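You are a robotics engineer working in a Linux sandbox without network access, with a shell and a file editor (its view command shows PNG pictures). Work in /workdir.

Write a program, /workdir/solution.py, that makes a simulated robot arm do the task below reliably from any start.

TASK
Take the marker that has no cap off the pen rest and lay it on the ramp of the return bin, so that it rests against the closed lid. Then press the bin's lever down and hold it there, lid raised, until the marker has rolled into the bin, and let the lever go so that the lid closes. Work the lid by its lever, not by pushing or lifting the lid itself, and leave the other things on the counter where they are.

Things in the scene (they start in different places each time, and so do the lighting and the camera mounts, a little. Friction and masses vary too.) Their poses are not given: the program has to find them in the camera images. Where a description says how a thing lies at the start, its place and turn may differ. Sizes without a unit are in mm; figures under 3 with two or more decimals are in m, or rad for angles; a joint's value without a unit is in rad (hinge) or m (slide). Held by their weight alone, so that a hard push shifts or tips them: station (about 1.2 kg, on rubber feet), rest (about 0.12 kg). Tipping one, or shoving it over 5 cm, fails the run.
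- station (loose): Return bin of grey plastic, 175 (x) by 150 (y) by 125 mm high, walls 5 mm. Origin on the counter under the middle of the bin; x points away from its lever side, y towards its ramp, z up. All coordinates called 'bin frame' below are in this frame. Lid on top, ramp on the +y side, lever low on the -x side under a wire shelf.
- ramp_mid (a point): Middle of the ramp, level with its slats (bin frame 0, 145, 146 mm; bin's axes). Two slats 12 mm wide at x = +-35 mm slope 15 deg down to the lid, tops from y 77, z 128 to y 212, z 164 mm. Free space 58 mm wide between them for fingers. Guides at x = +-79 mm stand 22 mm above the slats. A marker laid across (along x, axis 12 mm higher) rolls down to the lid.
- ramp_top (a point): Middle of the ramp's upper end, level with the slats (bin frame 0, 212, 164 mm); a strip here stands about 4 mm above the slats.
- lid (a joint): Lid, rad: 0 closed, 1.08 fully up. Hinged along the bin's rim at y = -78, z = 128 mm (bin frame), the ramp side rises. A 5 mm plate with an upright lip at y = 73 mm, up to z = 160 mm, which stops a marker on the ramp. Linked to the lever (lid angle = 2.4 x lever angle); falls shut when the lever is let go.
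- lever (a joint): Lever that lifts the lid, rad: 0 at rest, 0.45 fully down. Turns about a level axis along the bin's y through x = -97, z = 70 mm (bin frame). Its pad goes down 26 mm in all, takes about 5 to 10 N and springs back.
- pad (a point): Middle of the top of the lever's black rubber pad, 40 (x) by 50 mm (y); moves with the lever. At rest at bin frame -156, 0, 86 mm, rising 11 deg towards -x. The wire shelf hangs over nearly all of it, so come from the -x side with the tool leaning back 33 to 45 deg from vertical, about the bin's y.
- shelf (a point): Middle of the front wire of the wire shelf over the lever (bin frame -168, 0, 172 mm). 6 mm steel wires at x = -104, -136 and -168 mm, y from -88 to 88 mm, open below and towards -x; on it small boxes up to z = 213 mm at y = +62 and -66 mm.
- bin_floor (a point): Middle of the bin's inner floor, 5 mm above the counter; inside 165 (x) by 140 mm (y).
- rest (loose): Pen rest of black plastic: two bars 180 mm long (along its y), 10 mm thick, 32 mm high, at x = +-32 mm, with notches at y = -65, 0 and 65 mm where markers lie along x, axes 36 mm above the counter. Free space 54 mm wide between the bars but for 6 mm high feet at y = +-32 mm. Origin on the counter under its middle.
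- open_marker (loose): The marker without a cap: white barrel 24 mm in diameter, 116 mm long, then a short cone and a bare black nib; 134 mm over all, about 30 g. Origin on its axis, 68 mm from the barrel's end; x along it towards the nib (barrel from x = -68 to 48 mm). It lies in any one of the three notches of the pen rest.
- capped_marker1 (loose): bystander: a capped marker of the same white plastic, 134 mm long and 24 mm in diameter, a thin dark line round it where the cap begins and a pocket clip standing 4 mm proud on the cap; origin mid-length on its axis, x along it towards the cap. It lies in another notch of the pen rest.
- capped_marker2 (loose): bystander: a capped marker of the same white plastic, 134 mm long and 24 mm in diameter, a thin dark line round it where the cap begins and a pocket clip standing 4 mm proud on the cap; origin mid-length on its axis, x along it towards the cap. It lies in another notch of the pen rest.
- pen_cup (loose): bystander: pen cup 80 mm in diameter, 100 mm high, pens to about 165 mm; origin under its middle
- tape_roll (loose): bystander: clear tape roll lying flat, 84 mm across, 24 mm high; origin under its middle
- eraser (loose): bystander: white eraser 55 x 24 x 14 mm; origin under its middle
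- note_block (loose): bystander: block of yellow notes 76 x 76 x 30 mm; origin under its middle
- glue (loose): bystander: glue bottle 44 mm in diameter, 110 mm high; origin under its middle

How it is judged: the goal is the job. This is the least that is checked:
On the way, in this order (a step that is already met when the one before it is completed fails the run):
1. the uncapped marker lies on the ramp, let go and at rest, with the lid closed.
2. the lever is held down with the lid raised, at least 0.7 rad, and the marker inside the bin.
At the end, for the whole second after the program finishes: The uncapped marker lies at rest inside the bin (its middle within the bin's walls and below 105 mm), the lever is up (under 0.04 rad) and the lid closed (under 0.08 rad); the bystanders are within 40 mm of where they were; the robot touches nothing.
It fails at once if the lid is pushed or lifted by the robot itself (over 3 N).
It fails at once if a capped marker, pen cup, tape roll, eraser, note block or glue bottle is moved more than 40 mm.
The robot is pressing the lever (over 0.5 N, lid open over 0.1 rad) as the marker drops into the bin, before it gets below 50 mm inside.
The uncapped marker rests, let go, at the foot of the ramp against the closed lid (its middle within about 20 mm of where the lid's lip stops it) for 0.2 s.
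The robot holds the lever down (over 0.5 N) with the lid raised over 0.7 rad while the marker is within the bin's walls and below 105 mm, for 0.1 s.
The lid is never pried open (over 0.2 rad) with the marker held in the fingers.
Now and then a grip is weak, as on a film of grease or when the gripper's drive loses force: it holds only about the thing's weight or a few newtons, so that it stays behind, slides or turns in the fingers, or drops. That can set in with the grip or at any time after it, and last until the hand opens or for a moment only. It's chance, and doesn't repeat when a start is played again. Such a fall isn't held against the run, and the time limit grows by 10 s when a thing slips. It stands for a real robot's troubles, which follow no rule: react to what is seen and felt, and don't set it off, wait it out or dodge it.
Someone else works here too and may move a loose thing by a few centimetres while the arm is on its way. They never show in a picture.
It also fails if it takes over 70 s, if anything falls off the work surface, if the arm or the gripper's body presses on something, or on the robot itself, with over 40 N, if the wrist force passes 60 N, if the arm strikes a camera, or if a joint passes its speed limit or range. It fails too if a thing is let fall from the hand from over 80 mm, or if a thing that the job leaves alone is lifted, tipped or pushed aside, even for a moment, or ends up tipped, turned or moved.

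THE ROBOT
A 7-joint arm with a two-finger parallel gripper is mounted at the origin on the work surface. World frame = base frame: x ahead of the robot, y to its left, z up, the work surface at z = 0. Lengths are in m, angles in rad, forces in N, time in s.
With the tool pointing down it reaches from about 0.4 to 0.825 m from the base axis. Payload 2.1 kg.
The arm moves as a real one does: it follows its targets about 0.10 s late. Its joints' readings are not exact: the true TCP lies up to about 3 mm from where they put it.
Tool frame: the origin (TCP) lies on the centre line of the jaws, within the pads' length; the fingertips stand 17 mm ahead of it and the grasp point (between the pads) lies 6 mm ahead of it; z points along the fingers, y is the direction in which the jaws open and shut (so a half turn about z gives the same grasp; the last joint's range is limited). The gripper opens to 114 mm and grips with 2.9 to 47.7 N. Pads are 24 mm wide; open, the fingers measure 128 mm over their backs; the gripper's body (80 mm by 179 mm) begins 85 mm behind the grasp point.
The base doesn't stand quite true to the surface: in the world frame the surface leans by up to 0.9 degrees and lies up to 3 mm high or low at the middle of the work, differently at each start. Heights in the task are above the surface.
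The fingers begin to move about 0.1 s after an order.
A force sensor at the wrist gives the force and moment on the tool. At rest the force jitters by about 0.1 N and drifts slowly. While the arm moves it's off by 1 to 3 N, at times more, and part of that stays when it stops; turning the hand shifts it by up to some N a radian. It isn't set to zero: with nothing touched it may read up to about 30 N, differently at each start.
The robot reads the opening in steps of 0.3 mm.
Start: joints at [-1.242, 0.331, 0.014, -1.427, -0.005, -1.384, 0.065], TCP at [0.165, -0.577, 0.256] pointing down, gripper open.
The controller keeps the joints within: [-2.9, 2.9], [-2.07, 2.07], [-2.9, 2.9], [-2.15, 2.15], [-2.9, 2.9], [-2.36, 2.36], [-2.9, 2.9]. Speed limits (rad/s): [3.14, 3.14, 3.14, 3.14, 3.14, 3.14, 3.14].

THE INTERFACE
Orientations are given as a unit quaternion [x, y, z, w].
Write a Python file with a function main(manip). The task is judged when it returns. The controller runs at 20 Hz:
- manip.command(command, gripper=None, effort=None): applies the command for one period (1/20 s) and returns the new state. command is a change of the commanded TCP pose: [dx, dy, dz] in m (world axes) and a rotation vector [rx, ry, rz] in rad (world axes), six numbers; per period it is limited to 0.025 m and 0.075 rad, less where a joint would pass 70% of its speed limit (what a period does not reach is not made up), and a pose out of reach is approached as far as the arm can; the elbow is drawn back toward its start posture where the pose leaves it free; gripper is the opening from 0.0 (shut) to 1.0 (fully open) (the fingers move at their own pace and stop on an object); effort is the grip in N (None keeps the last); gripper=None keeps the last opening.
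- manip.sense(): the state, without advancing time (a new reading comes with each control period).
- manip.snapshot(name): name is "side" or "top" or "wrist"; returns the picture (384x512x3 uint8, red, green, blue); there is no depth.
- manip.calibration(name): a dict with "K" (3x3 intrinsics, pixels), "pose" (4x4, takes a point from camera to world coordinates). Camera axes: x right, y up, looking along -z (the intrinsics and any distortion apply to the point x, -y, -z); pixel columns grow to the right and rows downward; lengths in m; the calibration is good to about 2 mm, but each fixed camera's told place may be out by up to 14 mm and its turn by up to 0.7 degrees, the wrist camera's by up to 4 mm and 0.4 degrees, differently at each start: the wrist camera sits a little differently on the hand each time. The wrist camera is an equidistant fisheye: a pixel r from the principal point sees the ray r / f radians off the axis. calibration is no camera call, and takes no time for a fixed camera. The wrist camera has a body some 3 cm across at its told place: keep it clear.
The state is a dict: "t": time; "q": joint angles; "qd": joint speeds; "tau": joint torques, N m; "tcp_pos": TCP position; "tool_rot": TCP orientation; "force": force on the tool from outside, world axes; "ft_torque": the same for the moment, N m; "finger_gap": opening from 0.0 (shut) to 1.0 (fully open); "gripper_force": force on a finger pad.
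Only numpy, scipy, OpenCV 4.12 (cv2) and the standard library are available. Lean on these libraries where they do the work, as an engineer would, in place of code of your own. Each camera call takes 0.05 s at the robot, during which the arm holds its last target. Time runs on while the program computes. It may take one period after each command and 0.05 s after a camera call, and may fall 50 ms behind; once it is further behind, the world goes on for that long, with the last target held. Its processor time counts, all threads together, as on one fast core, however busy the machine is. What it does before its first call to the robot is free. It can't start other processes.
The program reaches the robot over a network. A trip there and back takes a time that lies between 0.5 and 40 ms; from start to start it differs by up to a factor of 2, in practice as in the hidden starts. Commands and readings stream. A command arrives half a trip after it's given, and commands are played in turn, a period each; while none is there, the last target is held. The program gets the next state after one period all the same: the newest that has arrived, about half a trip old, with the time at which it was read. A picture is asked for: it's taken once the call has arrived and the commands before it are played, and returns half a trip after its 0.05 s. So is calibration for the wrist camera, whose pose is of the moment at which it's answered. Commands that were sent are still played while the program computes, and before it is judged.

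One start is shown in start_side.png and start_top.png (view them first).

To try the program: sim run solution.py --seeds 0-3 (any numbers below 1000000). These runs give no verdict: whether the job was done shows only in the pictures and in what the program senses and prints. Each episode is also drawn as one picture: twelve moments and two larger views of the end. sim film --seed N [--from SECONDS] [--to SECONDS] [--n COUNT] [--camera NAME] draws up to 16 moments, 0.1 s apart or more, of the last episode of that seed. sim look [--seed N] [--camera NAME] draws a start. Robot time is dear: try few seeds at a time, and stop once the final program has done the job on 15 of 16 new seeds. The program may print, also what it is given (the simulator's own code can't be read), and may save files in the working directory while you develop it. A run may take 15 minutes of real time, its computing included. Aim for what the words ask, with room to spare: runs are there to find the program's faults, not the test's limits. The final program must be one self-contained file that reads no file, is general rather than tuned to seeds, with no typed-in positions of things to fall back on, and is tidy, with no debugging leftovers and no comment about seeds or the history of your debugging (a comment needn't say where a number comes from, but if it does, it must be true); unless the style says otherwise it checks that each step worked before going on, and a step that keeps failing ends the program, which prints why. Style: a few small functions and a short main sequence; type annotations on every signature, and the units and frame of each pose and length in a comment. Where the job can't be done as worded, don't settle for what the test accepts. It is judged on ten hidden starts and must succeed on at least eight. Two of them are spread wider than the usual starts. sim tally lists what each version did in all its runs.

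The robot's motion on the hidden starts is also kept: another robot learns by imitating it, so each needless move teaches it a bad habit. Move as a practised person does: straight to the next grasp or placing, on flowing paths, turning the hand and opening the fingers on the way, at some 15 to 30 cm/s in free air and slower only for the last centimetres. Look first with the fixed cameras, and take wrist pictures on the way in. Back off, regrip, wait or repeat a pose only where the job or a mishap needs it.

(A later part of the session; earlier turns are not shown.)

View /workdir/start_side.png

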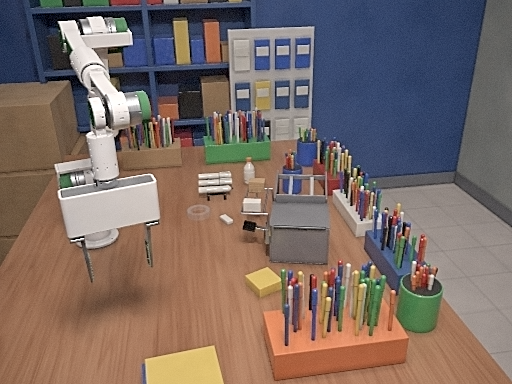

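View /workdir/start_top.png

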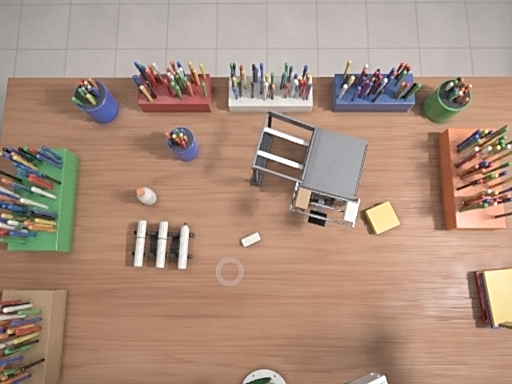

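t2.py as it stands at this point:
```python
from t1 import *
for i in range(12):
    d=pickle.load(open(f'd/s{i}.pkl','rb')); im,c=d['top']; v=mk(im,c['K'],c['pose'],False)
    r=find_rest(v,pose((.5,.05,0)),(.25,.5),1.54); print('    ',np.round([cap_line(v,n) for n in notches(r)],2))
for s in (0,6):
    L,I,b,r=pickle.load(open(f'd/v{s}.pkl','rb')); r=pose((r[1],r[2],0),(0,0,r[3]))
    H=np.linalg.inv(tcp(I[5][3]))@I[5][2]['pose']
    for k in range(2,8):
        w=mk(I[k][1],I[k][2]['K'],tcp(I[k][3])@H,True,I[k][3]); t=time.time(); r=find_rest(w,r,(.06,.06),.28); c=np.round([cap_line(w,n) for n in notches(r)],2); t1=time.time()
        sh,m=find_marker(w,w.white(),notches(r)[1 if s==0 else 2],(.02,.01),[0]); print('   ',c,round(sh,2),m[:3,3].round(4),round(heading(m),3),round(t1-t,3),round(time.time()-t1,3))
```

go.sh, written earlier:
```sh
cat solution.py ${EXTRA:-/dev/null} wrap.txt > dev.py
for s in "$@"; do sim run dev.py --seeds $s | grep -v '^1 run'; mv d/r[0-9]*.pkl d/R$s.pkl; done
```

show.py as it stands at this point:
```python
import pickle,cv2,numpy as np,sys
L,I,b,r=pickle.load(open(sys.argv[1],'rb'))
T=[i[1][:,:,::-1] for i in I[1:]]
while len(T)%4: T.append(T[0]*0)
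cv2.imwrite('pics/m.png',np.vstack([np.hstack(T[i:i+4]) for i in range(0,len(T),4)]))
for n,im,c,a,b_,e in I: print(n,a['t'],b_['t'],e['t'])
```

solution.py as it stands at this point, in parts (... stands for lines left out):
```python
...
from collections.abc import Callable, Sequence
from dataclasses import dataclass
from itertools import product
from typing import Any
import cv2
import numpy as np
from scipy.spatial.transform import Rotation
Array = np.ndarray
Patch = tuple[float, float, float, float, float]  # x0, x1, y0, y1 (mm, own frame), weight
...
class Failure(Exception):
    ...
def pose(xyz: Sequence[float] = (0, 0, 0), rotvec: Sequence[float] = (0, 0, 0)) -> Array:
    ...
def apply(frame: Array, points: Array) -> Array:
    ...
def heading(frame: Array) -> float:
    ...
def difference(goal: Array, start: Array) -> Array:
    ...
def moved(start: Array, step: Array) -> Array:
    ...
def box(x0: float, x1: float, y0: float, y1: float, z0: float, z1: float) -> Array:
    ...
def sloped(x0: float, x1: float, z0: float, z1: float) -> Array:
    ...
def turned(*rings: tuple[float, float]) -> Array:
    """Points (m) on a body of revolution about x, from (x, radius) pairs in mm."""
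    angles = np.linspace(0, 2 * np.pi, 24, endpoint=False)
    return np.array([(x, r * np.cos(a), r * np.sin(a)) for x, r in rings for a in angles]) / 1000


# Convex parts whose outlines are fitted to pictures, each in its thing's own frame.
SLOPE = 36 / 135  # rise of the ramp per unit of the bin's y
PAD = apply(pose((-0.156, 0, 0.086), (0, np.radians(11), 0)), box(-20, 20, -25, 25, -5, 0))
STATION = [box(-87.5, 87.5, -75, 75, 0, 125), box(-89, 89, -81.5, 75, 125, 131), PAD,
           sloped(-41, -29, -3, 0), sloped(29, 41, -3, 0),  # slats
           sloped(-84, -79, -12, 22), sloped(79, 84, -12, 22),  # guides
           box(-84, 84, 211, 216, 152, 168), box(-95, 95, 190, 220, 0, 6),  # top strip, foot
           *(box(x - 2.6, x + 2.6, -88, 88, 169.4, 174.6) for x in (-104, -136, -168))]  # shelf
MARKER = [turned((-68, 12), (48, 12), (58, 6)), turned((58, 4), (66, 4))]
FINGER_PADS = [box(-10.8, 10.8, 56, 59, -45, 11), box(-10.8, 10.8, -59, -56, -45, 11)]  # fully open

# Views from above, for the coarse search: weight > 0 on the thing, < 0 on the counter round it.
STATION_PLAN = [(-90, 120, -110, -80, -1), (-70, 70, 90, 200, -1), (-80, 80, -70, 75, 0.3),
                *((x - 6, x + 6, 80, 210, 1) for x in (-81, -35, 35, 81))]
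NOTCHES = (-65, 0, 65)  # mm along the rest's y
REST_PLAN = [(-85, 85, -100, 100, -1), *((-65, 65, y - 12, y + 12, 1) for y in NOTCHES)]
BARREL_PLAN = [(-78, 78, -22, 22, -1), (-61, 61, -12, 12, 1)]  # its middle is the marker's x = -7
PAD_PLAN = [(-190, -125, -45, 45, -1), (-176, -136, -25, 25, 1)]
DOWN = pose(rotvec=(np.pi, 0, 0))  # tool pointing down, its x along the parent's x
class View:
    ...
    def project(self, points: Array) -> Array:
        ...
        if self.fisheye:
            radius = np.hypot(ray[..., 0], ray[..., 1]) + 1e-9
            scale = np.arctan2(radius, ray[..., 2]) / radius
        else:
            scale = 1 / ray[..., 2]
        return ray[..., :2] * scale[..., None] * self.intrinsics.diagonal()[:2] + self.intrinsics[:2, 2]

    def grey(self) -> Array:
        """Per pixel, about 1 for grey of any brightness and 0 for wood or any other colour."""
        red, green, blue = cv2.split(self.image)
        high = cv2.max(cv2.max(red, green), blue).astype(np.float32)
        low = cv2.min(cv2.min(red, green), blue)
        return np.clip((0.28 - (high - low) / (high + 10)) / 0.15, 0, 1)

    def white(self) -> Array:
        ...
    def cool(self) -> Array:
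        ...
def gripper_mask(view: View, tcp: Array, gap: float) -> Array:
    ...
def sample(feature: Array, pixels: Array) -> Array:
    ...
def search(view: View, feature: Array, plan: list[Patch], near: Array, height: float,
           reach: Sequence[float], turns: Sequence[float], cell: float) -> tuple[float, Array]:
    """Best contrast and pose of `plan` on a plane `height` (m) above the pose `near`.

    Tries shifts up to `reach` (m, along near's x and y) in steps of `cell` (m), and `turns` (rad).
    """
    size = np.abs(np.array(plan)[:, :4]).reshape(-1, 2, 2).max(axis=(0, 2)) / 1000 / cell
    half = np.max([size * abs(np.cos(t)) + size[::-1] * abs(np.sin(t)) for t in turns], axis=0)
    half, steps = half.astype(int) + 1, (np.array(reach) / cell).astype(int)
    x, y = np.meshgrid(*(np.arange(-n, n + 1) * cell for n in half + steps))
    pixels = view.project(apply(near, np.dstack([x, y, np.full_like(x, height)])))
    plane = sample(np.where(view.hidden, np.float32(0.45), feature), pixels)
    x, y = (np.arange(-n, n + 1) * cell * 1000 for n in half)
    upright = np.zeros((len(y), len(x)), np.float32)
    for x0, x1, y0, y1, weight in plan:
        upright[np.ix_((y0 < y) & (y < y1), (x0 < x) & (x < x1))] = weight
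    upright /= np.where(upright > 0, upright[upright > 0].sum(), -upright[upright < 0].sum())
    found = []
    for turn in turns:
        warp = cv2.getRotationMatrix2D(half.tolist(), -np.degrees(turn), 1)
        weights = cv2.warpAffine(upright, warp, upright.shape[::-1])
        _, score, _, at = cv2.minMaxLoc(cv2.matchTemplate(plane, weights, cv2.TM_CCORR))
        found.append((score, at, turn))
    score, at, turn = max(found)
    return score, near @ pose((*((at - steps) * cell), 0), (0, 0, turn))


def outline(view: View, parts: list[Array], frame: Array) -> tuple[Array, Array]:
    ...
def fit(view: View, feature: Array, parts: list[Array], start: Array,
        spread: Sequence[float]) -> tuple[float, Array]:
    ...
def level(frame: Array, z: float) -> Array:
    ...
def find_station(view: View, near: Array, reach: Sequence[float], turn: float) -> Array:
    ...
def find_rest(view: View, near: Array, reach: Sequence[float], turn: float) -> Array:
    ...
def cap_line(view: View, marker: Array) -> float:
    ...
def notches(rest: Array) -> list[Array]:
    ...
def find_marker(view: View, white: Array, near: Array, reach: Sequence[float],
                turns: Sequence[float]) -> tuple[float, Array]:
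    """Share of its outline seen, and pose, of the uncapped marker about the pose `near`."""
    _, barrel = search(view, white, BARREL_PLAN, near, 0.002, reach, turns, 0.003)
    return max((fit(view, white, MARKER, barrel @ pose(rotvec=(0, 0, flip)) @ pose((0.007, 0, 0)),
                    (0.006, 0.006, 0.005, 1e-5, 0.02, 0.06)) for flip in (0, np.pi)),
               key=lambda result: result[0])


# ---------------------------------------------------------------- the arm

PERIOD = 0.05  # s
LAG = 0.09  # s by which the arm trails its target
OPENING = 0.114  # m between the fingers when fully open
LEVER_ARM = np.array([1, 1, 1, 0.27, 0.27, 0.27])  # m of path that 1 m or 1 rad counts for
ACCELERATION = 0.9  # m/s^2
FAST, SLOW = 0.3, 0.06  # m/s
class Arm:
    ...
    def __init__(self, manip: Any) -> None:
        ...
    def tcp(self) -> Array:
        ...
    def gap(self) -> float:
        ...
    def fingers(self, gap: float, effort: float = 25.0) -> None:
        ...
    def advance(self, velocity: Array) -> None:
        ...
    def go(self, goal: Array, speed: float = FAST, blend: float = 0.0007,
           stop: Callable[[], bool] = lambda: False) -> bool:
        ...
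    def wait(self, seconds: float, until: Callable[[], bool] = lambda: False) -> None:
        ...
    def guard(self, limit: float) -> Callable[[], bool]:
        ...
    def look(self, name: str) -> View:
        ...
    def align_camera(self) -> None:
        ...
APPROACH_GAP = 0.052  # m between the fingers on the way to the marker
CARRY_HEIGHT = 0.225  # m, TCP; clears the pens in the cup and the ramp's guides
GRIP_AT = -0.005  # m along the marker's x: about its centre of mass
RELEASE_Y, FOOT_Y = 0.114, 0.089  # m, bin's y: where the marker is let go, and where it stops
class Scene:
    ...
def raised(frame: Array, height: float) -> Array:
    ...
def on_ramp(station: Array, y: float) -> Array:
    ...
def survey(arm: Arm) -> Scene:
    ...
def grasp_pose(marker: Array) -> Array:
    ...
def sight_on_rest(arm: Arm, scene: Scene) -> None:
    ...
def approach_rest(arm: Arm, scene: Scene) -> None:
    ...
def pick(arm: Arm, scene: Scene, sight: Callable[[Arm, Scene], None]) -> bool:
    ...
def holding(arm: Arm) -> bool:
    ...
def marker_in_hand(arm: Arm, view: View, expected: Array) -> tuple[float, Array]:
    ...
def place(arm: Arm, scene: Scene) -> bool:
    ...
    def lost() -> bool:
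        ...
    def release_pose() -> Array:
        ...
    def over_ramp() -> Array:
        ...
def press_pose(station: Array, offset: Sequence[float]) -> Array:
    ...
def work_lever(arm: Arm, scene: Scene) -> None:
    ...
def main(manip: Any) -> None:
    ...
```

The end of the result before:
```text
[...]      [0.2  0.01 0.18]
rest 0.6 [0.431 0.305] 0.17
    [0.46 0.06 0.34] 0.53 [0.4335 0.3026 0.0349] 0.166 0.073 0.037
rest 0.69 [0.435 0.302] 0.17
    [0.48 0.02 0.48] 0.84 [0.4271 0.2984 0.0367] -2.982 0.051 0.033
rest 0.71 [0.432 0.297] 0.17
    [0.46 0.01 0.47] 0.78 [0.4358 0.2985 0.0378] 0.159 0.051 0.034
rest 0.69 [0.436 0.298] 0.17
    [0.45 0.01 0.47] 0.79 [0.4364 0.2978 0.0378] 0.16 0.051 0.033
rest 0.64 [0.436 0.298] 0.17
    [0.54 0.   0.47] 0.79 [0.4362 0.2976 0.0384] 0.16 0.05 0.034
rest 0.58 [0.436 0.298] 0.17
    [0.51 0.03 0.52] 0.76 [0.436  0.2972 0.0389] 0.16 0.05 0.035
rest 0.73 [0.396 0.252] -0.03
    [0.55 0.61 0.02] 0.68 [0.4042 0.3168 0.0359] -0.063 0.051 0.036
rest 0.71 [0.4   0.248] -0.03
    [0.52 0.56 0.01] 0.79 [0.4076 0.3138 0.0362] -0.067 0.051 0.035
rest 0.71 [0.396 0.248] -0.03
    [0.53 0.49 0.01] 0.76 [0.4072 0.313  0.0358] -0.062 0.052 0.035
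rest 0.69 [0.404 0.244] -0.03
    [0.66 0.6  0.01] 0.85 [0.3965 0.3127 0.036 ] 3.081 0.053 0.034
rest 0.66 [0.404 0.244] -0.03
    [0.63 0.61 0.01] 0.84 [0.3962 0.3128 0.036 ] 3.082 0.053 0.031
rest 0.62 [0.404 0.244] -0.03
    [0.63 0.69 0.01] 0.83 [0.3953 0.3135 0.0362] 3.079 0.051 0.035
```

```bash
cd /workdir; python3 - <<'E'
s=open('solution.py').read()
s=s.replace("turned((-68, 12), (48, 12), (58, 6)), turned((58, 4), (66, 4))","turned((-68, 12), (48, 12), (57, 6)), turned((57, 4), (66, 4))")
a=s.index('    return max((fit(view, white, MARKER, barrel'); b=s.index('# ---------------------------------------------------------------- the arm')
s=s[:a]+'''    fits = [fit(view, white, MARKER, barrel @ pose(rotvec=(0, 0, flip)) @ pose((0.007, 0, 0)),
                (0.006, 0.006, 0.005, 1e-5, 0.02, 0.06)) for flip in (0, np.pi)]
    return max(fits, key=lambda result: result[0] + taper(view, white, result[1]))


def taper(view: View, white: Array, marker: Array) -> float:
    """How much whiter the corners of a marker's blunt end are than the places beside its cone."""
    corners = np.array([[(x, y, 0) for y in (-0.0095, 0.0095)] for x in (-0.065, 0.056)])
    blunt, cone = sample(view.masked(white), view.project(apply(marker, corners))).mean(axis=1)
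    return float(blunt - cone)


'''+s[b:]
s=s.replace("np.where(view.hidden, np.float32(0.45), feature)","view.masked(feature)")
s=s.replace('''    def grey(self)''','''    def masked(self, feature: Array) -> Array:
        """`feature` with a non-committal value where the gripper hides the scene."""
        return np.where(self.hidden, np.float32(0.45), feature)

    def grey(self)''')
open('solution.py','w').write(s)
E
OMP_NUM_THREADS=1 python3 t2.py | tail -24 | grep -v rest; bash go.sh 0
```

```text
    [0.46 0.06 0.34] 0.56 [0.4332 0.3028 0.0348] 0.173 0.078 0.035
    [0.48 0.02 0.48] 0.74 [0.4378 0.3001 0.0366] 0.16 0.05 0.034
    [0.46 0.01 0.47] 0.76 [0.4362 0.2986 0.0383] 0.159 0.05 0.034
    [0.45 0.01 0.47] 0.78 [0.4367 0.2979 0.038 ] 0.157 0.05 0.034
    [0.54 0.   0.47] 0.77 [0.4365 0.2977 0.0388] 0.159 0.05 0.034
    [0.51 0.03 0.52] 0.72 [0.4368 0.2974 0.0395] 0.16 0.05 0.033
    [0.55 0.61 0.02] 0.67 [0.4044 0.3167 0.036 ] -0.06 0.05 0.033
    [0.52 0.56 0.01] 0.75 [0.4073 0.3137 0.0366] -0.068 0.05 0.033
    [0.53 0.49 0.01] 0.75 [0.4071 0.3128 0.0361] -0.062 0.051 0.034
    [0.66 0.6  0.01] 0.74 [0.4101 0.3118 0.0359] -0.061 0.05 0.032
    [0.63 0.61 0.01] 0.74 [0.4097 0.3121 0.0358] -0.059 0.051 0.033
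    [0.63 0.69 0.01] 0.74 [0.41   0.3126 0.0361] -0.062 0.051 0.032
seed 0: ran (17.52 s, 0.1 s of it while the program computed)
  peaks (forces smoothed over 0.04 s; joint_speed as a share of its limit): {'wrist_N': 7.9, 'joint_speed': 0.59}
  printed:
    fingers 0.75 [-0.002   0.0012 -0.0006]
    station 0.88 0.54 [ 0.6262 -0.2205  0.    ] -0.307
    rest 0.73 [0.448 0.302] 0.14
    caps [0.16 0.01 0.15]
    rest 0.66 [0.432 0.3  ] 0.14
    marker 3.45 0.63 [0.4374 0.3003 0.0375] 0.158 [0.72 0.03 0.69]
    rest 0.62 [0.436 0.3  ] 0.14
    marker 4.1083 0.72 [0.4385 0.2998 0.0399] 0.159 [1.26 0.05 1.23]
    grip 5.2083 0.02354701426809935 24.99985098838806
    station 0.57 0.5 [ 0.6199 -0.2168  0.0033] -0.285
    in hand 0.43 [ 0.0062 -0.0002  0.0014] [ 1.     0.    -0.007] [ 0.0053 -0.0002  0.002 ]
    release 8.4083 False
    press 12.6167
seed 0 drawn, picture: /workdir/pics/film_15_0.png
```

View /workdir/pics/film_15_0.png

```bash
cd /workdir; cat > show.py <<'E'
import pickle,cv2,numpy as np,sys
np.set_printoptions(precision=2,suppress=True,linewidth=170)
L,I=pickle.load(open(f'd/R{sys.argv[1]}.pkl','rb'))
T=[cv2.putText(i[1][:,:,::-1].copy(),'%.2f'%i[5]['t'],(5,20),0,.6,(255,255,255),2) for i in I[2:]]
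while len(T)%3: T.append(T[0]*0)
cv2.imwrite('pics/m.png',np.vstack([np.hstack(T[i:i+3]) for i in range(0,len(T),3)]))
if len(sys.argv)>2:
  t0,t1,st=map(float,sys.argv[2:5]); 
  for k in range(1,len(L),int(st)):
    s,a=L[k]
    if t0<=s['t']<=t1: print('%.2f'%s['t'],(s['tcp_pos']*1e3).round(1),'v %.2f'%(np.linalg.norm(a[0][:3])*20),'w %.2f'%(np.linalg.norm(a[0][3:])*20),s['q'],s['force'].round(1),'%.1f %.1f'%(s['finger_gap']*114,s['gripper_force']))
E
python3 show.py 0 0 12.4 4; python3 show.py 0 12.4 18 2
```

View /workdir/pics/m.png

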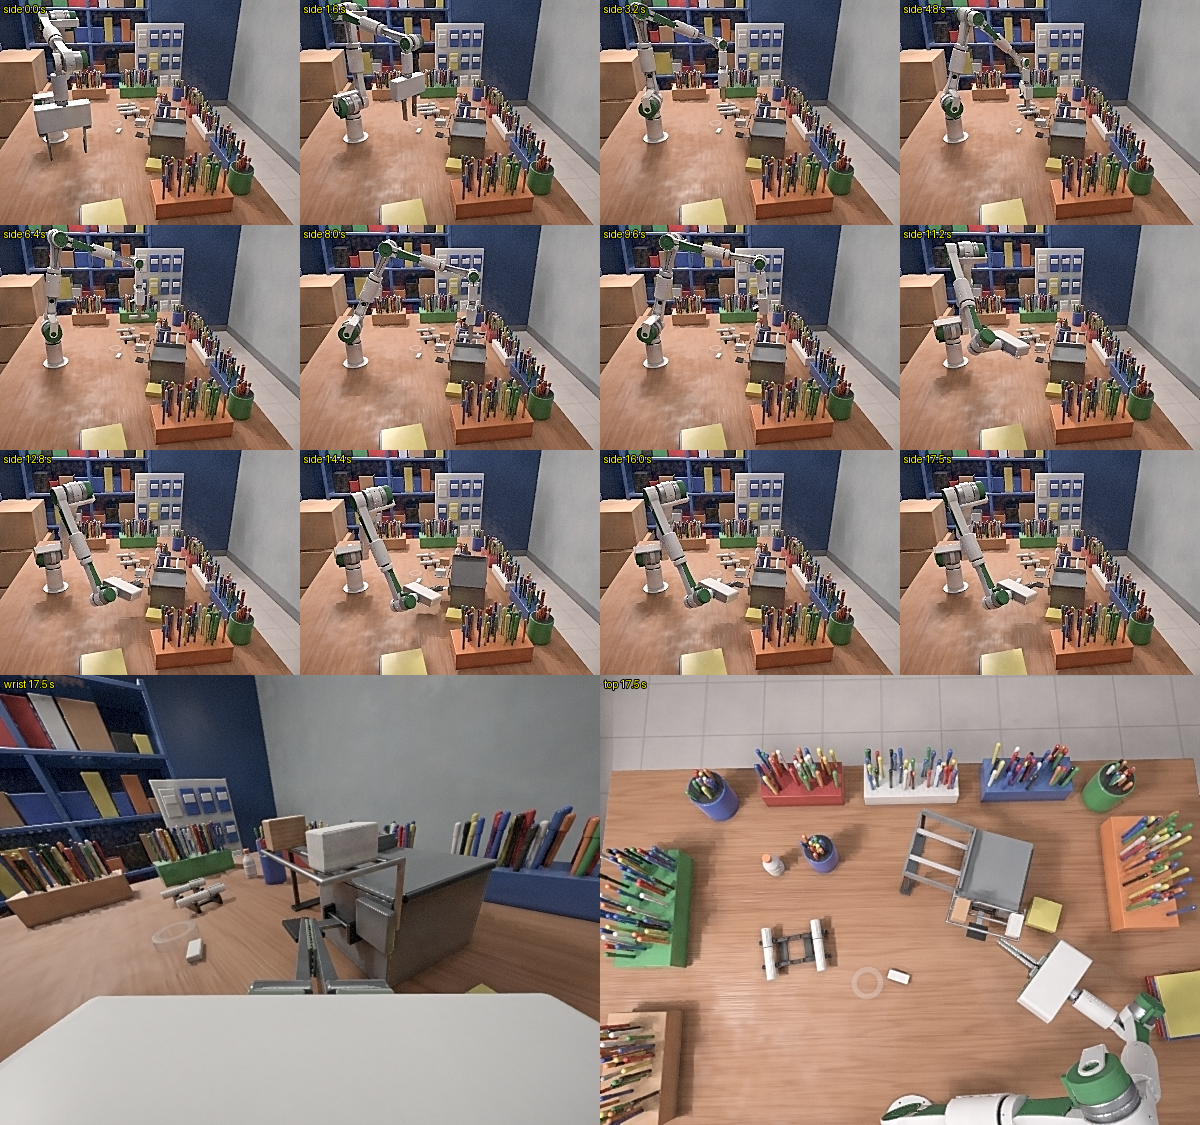

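```text
0.30 [ 167.9 -574.4  250.9] v 0.08 w 0.13 [-1.24  0.33  0.02 -1.43 -0.   -1.38  0.07] [  4.    6.9 -13.2] 114.0 0.0
0.50 [ 170.4 -556.9  253.8] v 0.25 w 0.39 [-1.22  0.3   0.01 -1.48 -0.   -1.37  0.06] [  2.8   7.4 -12.5] 92.8 0.0
0.70 [ 200.2 -511.2  255.6] v 0.28 w 0.43 [-1.16  0.22  0.04 -1.57 -0.01 -1.36  0.05] [  1.3   7.6 -13.3] 65.8 0.0
0.90 [ 227.3 -462.1  257. ] v 0.28 w 0.43 [-1.09  0.15  0.06 -1.65 -0.01 -1.34  0.05] [  1.2   6.8 -14. ] 52.3 0.0
1.10 [ 253.2 -413.5  258.1] v 0.28 w 0.43 [-1.02  0.08  0.08 -1.72 -0.01 -1.34  0.06] [  1.8   7.9 -13.9] 52.0 0.0
1.30 [ 279.3 -364.8  258.9] v 0.28 w 0.43 [-0.95  0.02  0.11 -1.78 -0.   -1.33  0.08] [ -1.2   7.5 -13.9] 52.0 0.0
1.50 [ 305.5 -316.2  259.6] v 0.28 w 0.43 [-0.87 -0.02  0.15 -1.83  0.01 -1.33  0.11] [  0.9   9.4 -13.5] 52.0 0.0
1.70 [ 328.5 -266.3  258. ] v 0.28 w 0.42 [-0.79 -0.06  0.19 -1.87  0.01 -1.33  0.14] [ -0.1   7.6 -13.4] 52.0 0.0
1.90 [ 339.6 -212.7  249.2] v 0.28 w 0.42 [-0.7  -0.11  0.22 -1.94  0.03 -1.31  0.17] [ -0.2   6.7 -13.3] 52.0 0.0
2.10 [ 350.2 -159.1  239.8] v 0.28 w 0.42 [-0.61 -0.15  0.25 -1.99  0.04 -1.29  0.21] [ -2.1   7.  -12. ] 52.0 0.0
2.30 [ 360.8 -105.4  230.4] v 0.28 w 0.42 [-0.51 -0.17  0.29 -2.03  0.05 -1.27  0.26] [ -2.3   8.2 -12.1] 52.0 0.0
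2.50 [371.4 -51.9 221.3] v 0.28 w 0.42 [-0.41 -0.17  0.34 -2.05  0.06 -1.25  0.31] [ -3.7   5.9 -14.2] 52.0 0.0
2.70 [382.1   1.8 212.6] v 0.28 w 0.42 [-0.31 -0.16  0.38 -2.06  0.06 -1.23  0.37] [ -3.5   7.  -14.9] 52.0 0.0
2.90 [390.   54.9 200.8] v 0.28 w 0.42 [-0.21 -0.12  0.42 -2.06  0.05 -1.2   0.44] [ -3.2   3.9 -12.8] 52.0 0.0
3.10 [400.9 108.  191.1] v 0.28 w 0.42 [-0.11 -0.07  0.46 -2.03  0.03 -1.17  0.5 ] [ -2.8   6.4 -12.5] 52.0 0.0
3.30 [412.  161.3 181.8] v 0.28 w 0.42 [-0.02 -0.01  0.49 -2.    0.   -1.15  0.55] [ -4.3   3.  -13.9] 52.0 0.0
3.56 [424.4 223.8 171. ] v 0.27 w 0.41 [ 0.09  0.08  0.52 -1.93 -0.04 -1.14  0.6 ] [ -5.1   2.5 -13.9] 52.0 0.0
3.76 [433.2 256.8 151.7] v 0.20 w 0.27 [ 0.16  0.15  0.51 -1.91 -0.09 -1.1   0.62] [ -3.    1.9 -11.8] 52.0 0.0
3.96 [431.6 286.7 125.8] v 0.15 w 0.08 [ 0.23  0.21  0.5  -1.9  -0.11 -1.05  0.64] [ -6.    3.5 -13.8] 52.0 0.0
4.21 [435.8 292.7  94.4] v 0.12 w 0.04 [ 0.28  0.26  0.45 -1.92 -0.14 -0.99  0.65] [ -4.8   2.2 -13.2] 52.0 0.0
4.41 [435.2 299.2  74.1] v 0.09 w 0.01 [ 0.32  0.3   0.42 -1.93 -0.15 -0.95  0.65] [ -6.3   3.4 -13.1] 52.0 0.0
4.61 [434.6 299.6  55. ] v 0.09 w 0.01 [ 0.35  0.33  0.39 -1.94 -0.15 -0.91  0.66] [ -5.2   2.7 -13.2] 52.0 0.0
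4.81 [434.2 299.1  43.4] v 0.01 w 0.00 [ 0.38  0.34  0.35 -1.94 -0.15 -0.88  0.65] [ -5.5   1.9 -13.7] 52.0 0.0
5.01 [432.3 297.9  41.2] v 0.00 w 0.00 [ 0.4   0.35  0.33 -1.94 -0.14 -0.88  0.64] [ -5.4   2.  -13.7] 43.6 0.0
5.21 [433.3 298.7  41.9] v 0.00 w 0.00 [ 0.43  0.35  0.3  -1.93 -0.13 -0.88  0.63] [ -5.6   1.9 -13.8] 23.5 25.0
5.41 [432.6 298.4  48.8] v 0.18 w 0.00 [ 0.44  0.34  0.28 -1.92 -0.11 -0.9   0.62] [ -6.3   3.2 -16. ] 23.5 25.0
5.61 [433.7 299.3  85.4] v 0.23 w 0.09 [ 0.46  0.3   0.26 -1.88 -0.09 -0.98  0.59] [ -5.3   2.9 -13.5] 23.5 25.0
5.81 [443.2 283.  127.8] v 0.29 w 0.21 [ 0.44  0.25  0.23 -1.84 -0.06 -1.06  0.55] [ -4.5   2.1 -13. ] 23.5 25.2
6.01 [463.  247.1 169.5] v 0.24 w 0.18 [ 0.4   0.21  0.18 -1.78 -0.04 -1.15  0.49] [ -4.8   3.8 -12.2] 23.5 25.0
6.21 [480.3 215.8 200.6] v 0.25 w 0.25 [ 0.37  0.19  0.14 -1.73 -0.03 -1.22  0.45] [ -6.8   2.5 -12.7] 23.5 25.0
6.41 [505.9 167.4 212.4] v 0.29 w 0.29 [ 0.31  0.2   0.09 -1.69 -0.02 -1.25  0.4 ] [ -5.5   3.4 -14.1] 23.5 25.0
6.61 [533.6 115.6 215.1] v 0.29 w 0.29 [ 0.25  0.23  0.04 -1.64 -0.01 -1.26  0.34] [ -5.7   3.5 -13.9] 23.5 25.0
6.81 [561.2  64.7 217.7] v 0.29 w 0.29 [ 0.17  0.28  0.01 -1.59 -0.   -1.28  0.29] [ -3.8   2.8 -14. ] 23.5 25.0
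7.01 [588.7  13.9 220.1] v 0.29 w 0.29 [ 0.1   0.33 -0.02 -1.51  0.01 -1.3   0.25] [ -4.6   4.4 -12.6] 23.5 25.0
7.21 [616.1 -36.9 222.4] v 0.25 w 0.25 [ 0.02  0.39 -0.03 -1.43  0.01 -1.33  0.21] [ -4.4   5.5 -13.1] 23.5 25.0
7.41 [637.8 -81.3 224. ] v 0.16 w 0.16 [-0.04  0.44 -0.04 -1.34  0.02 -1.35  0.19] [ -4.4   6.5 -13.2] 23.5 25.0
7.66 [ 651.  -103.9  218. ] v 0.12 w 0.02 [-0.08  0.48 -0.04 -1.3   0.02 -1.36  0.18] [ -4.4   5.  -13.6] 23.5 25.0
7.86 [ 651.4 -112.1  199.4] v 0.08 w 0.02 [-0.09  0.49 -0.03 -1.33  0.02 -1.32  0.17] [ -2.6   5.9 -12.6] 23.5 25.0
8.06 [ 650.2 -106.5  182.4] v 0.08 w 0.02 [-0.09  0.5  -0.03 -1.36  0.02 -1.29  0.17] [ -3.3   6.1 -14.2] 23.5 25.0
8.26 [ 647.7 -106.8  166.2] v 0.06 w 0.01 [-0.09  0.5  -0.02 -1.39  0.02 -1.25  0.17] [ -2.7   5.  -13.8] 23.5 25.0
8.46 [ 646.4 -107.2  157.9] v 0.00 w 0.00 [-0.1   0.51 -0.02 -1.4   0.02 -1.24  0.17] [ -3.8   5.6 -13.5] 23.5 25.0
8.66 [ 646.5 -107.5  157.2] v 0.00 w 0.00 [-0.1   0.51 -0.02 -1.4   0.01 -1.24  0.17] [ -3.6   5.1 -13.7] 37.0 0.0
8.86 [ 643.1 -106.9  161.2] v 0.18 w 0.00 [-0.1   0.5  -0.01 -1.4   0.01 -1.26  0.17] [ -4.6   5.4 -16. ] 39.9 0.0
9.06 [ 645.6 -107.3  199. ] v 0.16 w 0.00 [-0.11  0.48 -0.   -1.35  0.01 -1.32  0.17] [ -5.1   4.5 -12.8] 39.9 0.0
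9.31 [ 644.5 -107.7  230.9] v 0.14 w 0.40 [-0.12  0.45  0.   -1.31  0.01 -1.37  0.17] [ -3.9   4.8 -15.2] 18.7 0.0
9.51 [ 631.6 -118.1  254.8] v 0.17 w 0.87 [-0.16  0.37  0.   -1.38  0.06 -1.31  0.07] [ -4.3   5.6 -13.8] 0.6 0.0
9.71 [ 604.6 -135.1  264.6] v 0.17 w 0.91 [-0.24  0.26 -0.   -1.51  0.16 -1.2  -0.14] [ -4.6   4.4 -14.9] 0.6 0.0
9.91 [ 576.2 -155.2  264.1] v 0.17 w 0.91 [-0.34  0.17 -0.02 -1.64  0.32 -1.1  -0.43] [ -4.6   6.1 -16.4] 0.6 0.0
10.11 [ 547.4 -175.2  262.2] v 0.17 w 0.91 [-0.45  0.12 -0.05 -1.74  0.53 -1.06 -0.77] [ -3.6   3.1 -16.5] 0.6 0.0
10.31 [ 519.1 -194.9  261.5] v 0.17 w 0.91 [-0.58  0.11 -0.09 -1.8   0.75 -1.11 -1.13] [ -4.3   2.2 -16.2] 0.6 0.0
10.51 [ 491.9 -216.3  260.1] v 0.17 w 0.91 [-0.71  0.15 -0.12 -1.83  0.92 -1.23 -1.46] [ -3.1   1.5 -16.6] 0.6 0.0
10.71 [ 463.7 -235.3  257.5] v 0.17 w 0.91 [-0.85  0.23 -0.13 -1.84  1.03 -1.39 -1.74] [ -2.2   1.2 -16.1] 0.6 0.0
10.91 [ 434.  -254.3  253.9] v 0.16 w 0.88 [-0.98  0.33 -0.12 -1.82  1.08 -1.56 -1.96] [ -0.8   1.2 -18.8] 0.6 0.0
11.11 [ 408.5 -273.   252.5] v 0.11 w 0.62 [-1.1   0.43 -0.07 -1.79  1.1  -1.71 -2.12] [ -2.1   0.9 -19.7] 0.6 0.0
11.31 [ 394.  -283.4  238.8] v 0.19 w 0.34 [-1.17  0.51 -0.02 -1.76  1.09 -1.78 -2.24] [ -1.9   0.8 -18.3] 0.6 0.0
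11.51 [ 391.7 -285.1  199. ] v 0.24 w 0.03 [-1.21  0.6   0.02 -1.77  1.07 -1.76 -2.34] [ -1.2   1.9 -21.7] 0.6 0.0
11.76 [ 399.3 -277.   154.6] v 0.15 w 0.02 [-1.22  0.67  0.06 -1.79  1.05 -1.7  -2.41] [ -1.    0.9 -18.3] 0.6 0.0
11.96 [ 410.4 -260.4  134.4] v 0.15 w 0.01 [-1.21  0.69  0.08 -1.83  1.07 -1.64 -2.44] [  0.2   1.8 -20.2] 0.6 0.0
12.27 [ 429.  -233.5  122. ] v 0.12 w 0.01 [-1.19  0.69  0.12 -1.87  1.09 -1.58 -2.46] [ -1.4   2.8 -19.5] 0.6 0.0
12.47 [ 440.4 -216.8  115.9] v 0.12 w 0.02 [-1.18  0.69  0.14 -1.9   1.11 -1.54 -2.46] [ -2.2   4.2 -19. ] 0.6 0.0
12.57 [ 448.1 -205.8  114.2] v 0.11 w 0.02 [-1.17  0.69  0.16 -1.91  1.12 -1.52 -2.47] [ -1.5   4.8 -19.5] 0.6 0.0
12.67 [ 454.2 -196.9  113. ] v 0.03 w 0.01 [-1.16  0.68  0.17 -1.93  1.13 -1.5  -2.47] [ -1.9   2.3 -19.9] 0.6 0.0
12.77 [ 456.7 -193.7  111.6] v 0.03 w 0.00 [-1.15  0.68  0.17 -1.93  1.14 -1.49 -2.48] [ -1.3   3.  -19.3] 0.6 0.0
12.87 [ 457.1 -194.4  109.6] v 0.03 w 0.00 [-1.16  0.69  0.17 -1.93  1.14 -1.49 -2.48] [ -1.6   2.2 -19.4] 0.6 0.0
12.97 [ 457.4 -194.2  106.6] v 0.03 w 0.00 [-1.16  0.69  0.18 -1.93  1.14 -1.48 -2.49] [ -0.7   2.1 -18.6] 0.6 0.0
13.07 [ 457.1 -194.1  103.1] v 0.03 w 0.00 [-1.16  0.7   0.18 -1.93  1.13 -1.48 -2.49] [ -0.6   2.9 -19.3] 0.6 0.0
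13.17 [ 457.1 -194.2  101.9] v 0.03 w 0.00 [-1.16  0.71  0.18 -1.93  1.13 -1.48 -2.49] [ -2.1   2.3 -14.5] 0.6 2.2
13.27 [ 456.9 -194.2  101.4] v 0.03 w 0.01 [-1.17  0.71  0.19 -1.93  1.14 -1.48 -2.49] [ -3.1   2.4 -12.7] 0.6 3.2
13.37 [ 456.2 -194.    98.2] v 0.03 w 0.01 [-1.17  0.72  0.19 -1.93  1.13 -1.48 -2.5 ] [ -2.9   1.9 -12.6] 0.6 3.4
13.47 [ 455.7 -193.7   94.7] v 0.03 w 0.02 [-1.17  0.72  0.19 -1.93  1.13 -1.47 -2.5 ] [ -4.2   2.  -12.1] 0.6 3.4
13.57 [ 455.4 -193.5   91.9] v 0.03 w 0.02 [-1.17  0.73  0.19 -1.93  1.13 -1.47 -2.51] [ -4.5   1.8 -12.4] 0.6 3.6
13.67 [ 455.2 -193.4   88.8] v 0.03 w 0.02 [-1.18  0.73  0.19 -1.93  1.12 -1.47 -2.52] [ -4.3   1.6 -12.4] 0.6 3.6
13.77 [ 455.2 -193.3   85.6] v 0.03 w 0.03 [-1.18  0.74  0.2  -1.93  1.12 -1.46 -2.52] [ -4.9   1.6 -11.9] 0.6 3.5
13.87 [ 455.3 -193.3   82.7] v 0.01 w 0.01 [-1.18  0.74  0.2  -1.93  1.12 -1.45 -2.52] [ -5.2   2.1 -13.2] 0.6 3.2
13.97 [ 455.5 -193.3   81. ] v 0.00 w 0.00 [-1.18  0.74  0.2  -1.93  1.12 -1.45 -2.52] [ -5.2   2.1 -13.6] 0.6 2.8
14.07 [ 455.6 -193.3   80.4] v 0.00 w 0.00 [-1.18  0.74  0.2  -1.93  1.12 -1.45 -2.51] [ -4.6   2.7 -13.9] 0.6 2.8
14.17 [ 455.7 -193.3   79.8] v 0.00 w 0.00 [-1.18  0.74  0.21 -1.93  1.12 -1.44 -2.51] [ -5.1   2.7 -13.8] 0.6 2.9
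14.27 [ 455.8 -193.3   79.2] v 0.00 w 0.00 [-1.18  0.74  0.21 -1.93  1.12 -1.44 -2.51] [ -5.7   1.9 -14.3] 0.6 2.8
14.37 [ 456.  -193.3   78.4] v 0.00 w 0.00 [-1.19  0.74  0.21 -1.93  1.11 -1.44 -2.51] [ -6.1   2.3 -14.6] 0.6 2.7
14.47 [ 456.2 -193.3   77.8] v 0.00 w 0.00 [-1.19  0.74  0.21 -1.93  1.11 -1.43 -2.51] [ -6.2   2.1 -14.8] 0.6 2.7
14.57 [ 456.3 -193.3   77.5] v 0.00 w 0.00 [-1.19  0.74  0.21 -1.93  1.11 -1.43 -2.51] [ -6.5   1.9 -15. ] 0.6 2.6
14.67 [ 456.4 -193.3   77.5] v 0.00 w 0.00 [-1.19  0.74  0.22 -1.93  1.11 -1.43 -2.51] [ -6.6   1.8 -15.1] 0.6 2.6
14.77 [ 456.4 -193.3   77.4] v 0.00 w 0.00 [-1.19  0.74  0.22 -1.93  1.11 -1.43 -2.51] [ -6.4   2.  -15.2] 0.6 2.6
14.87 [ 456.4 -193.3   77.4] v 0.00 w 0.00 [-1.19  0.74  0.22 -1.93  1.11 -1.43 -2.51] [ -6.7   2.  -15.4] 0.6 2.6
15.07 [ 456.4 -193.3   77.4] v 0.04 w 0.01 [-1.19  0.74  0.22 -1.94  1.11 -1.43 -2.51] [ -6.6   2.  -15.3] 0.6 2.5
15.17 [ 456.4 -193.4   77.8] v 0.06 w 0.01 [-1.2   0.74  0.22 -1.94  1.11 -1.42 -2.51] [ -6.8   3.1 -16.2] 0.6 2.1
15.27 [ 458.6 -194.3   82.1] v 0.06 w 0.01 [-1.2   0.73  0.23 -1.94  1.11 -1.42 -2.5 ] [ -1.6   2.3 -19.5] 0.6 0.3
15.37 [ 459.  -194.3   90.2] v 0.06 w 0.01 [-1.2   0.72  0.23 -1.94  1.12 -1.43 -2.49] [ -1.5   1.1 -18.3] 0.6 0.8
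15.47 [ 459.8 -194.7   98.2] v 0.06 w 0.02 [-1.2   0.7   0.23 -1.94  1.12 -1.44 -2.49] [ -0.3   1.7 -17.1] 0.6 1.4
15.57 [ 458.2 -193.6  103. ] v 0.06 w 0.02 [-1.2   0.69  0.23 -1.94  1.11 -1.44 -2.48] [ -1.3   2.  -20.2] 0.6 0.0
15.67 [ 457.5 -192.3  108.6] v 0.05 w 0.01 [-1.2   0.68  0.23 -1.94  1.12 -1.45 -2.47] [ -0.1   2.5 -20.1] 0.6 0.0
15.77 [ 454.4 -193.5  112.3] v 0.14 w 0.00 [-1.21  0.67  0.24 -1.94  1.11 -1.46 -2.46] [ -1.    3.2 -19.7] 0.6 0.0
15.87 [ 448.1 -202.9  115.2] v 0.15 w 0.01 [-1.22  0.67  0.23 -1.93  1.1  -1.48 -2.45] [ -0.1   3.9 -20.3] 0.6 0.0
15.97 [ 440.1 -216.9  117.8] v 0.11 w 0.01 [-1.24  0.68  0.22 -1.91  1.08 -1.5  -2.45] [ -1.1   3.1 -20.3] 0.6 0.0
16.07 [ 432.7 -228.9  118.7] v 0.04 w 0.00 [-1.26  0.68  0.22 -1.9   1.06 -1.52 -2.44] [ -1.1   0.9 -19. ] 0.6 0.0
16.17 [ 429.9 -233.1  118.7] v 0.01 w 0.01 [-1.27  0.68  0.22 -1.89  1.06 -1.52 -2.44] [ -1.3   2.1 -19.5] 0.6 0.0
```

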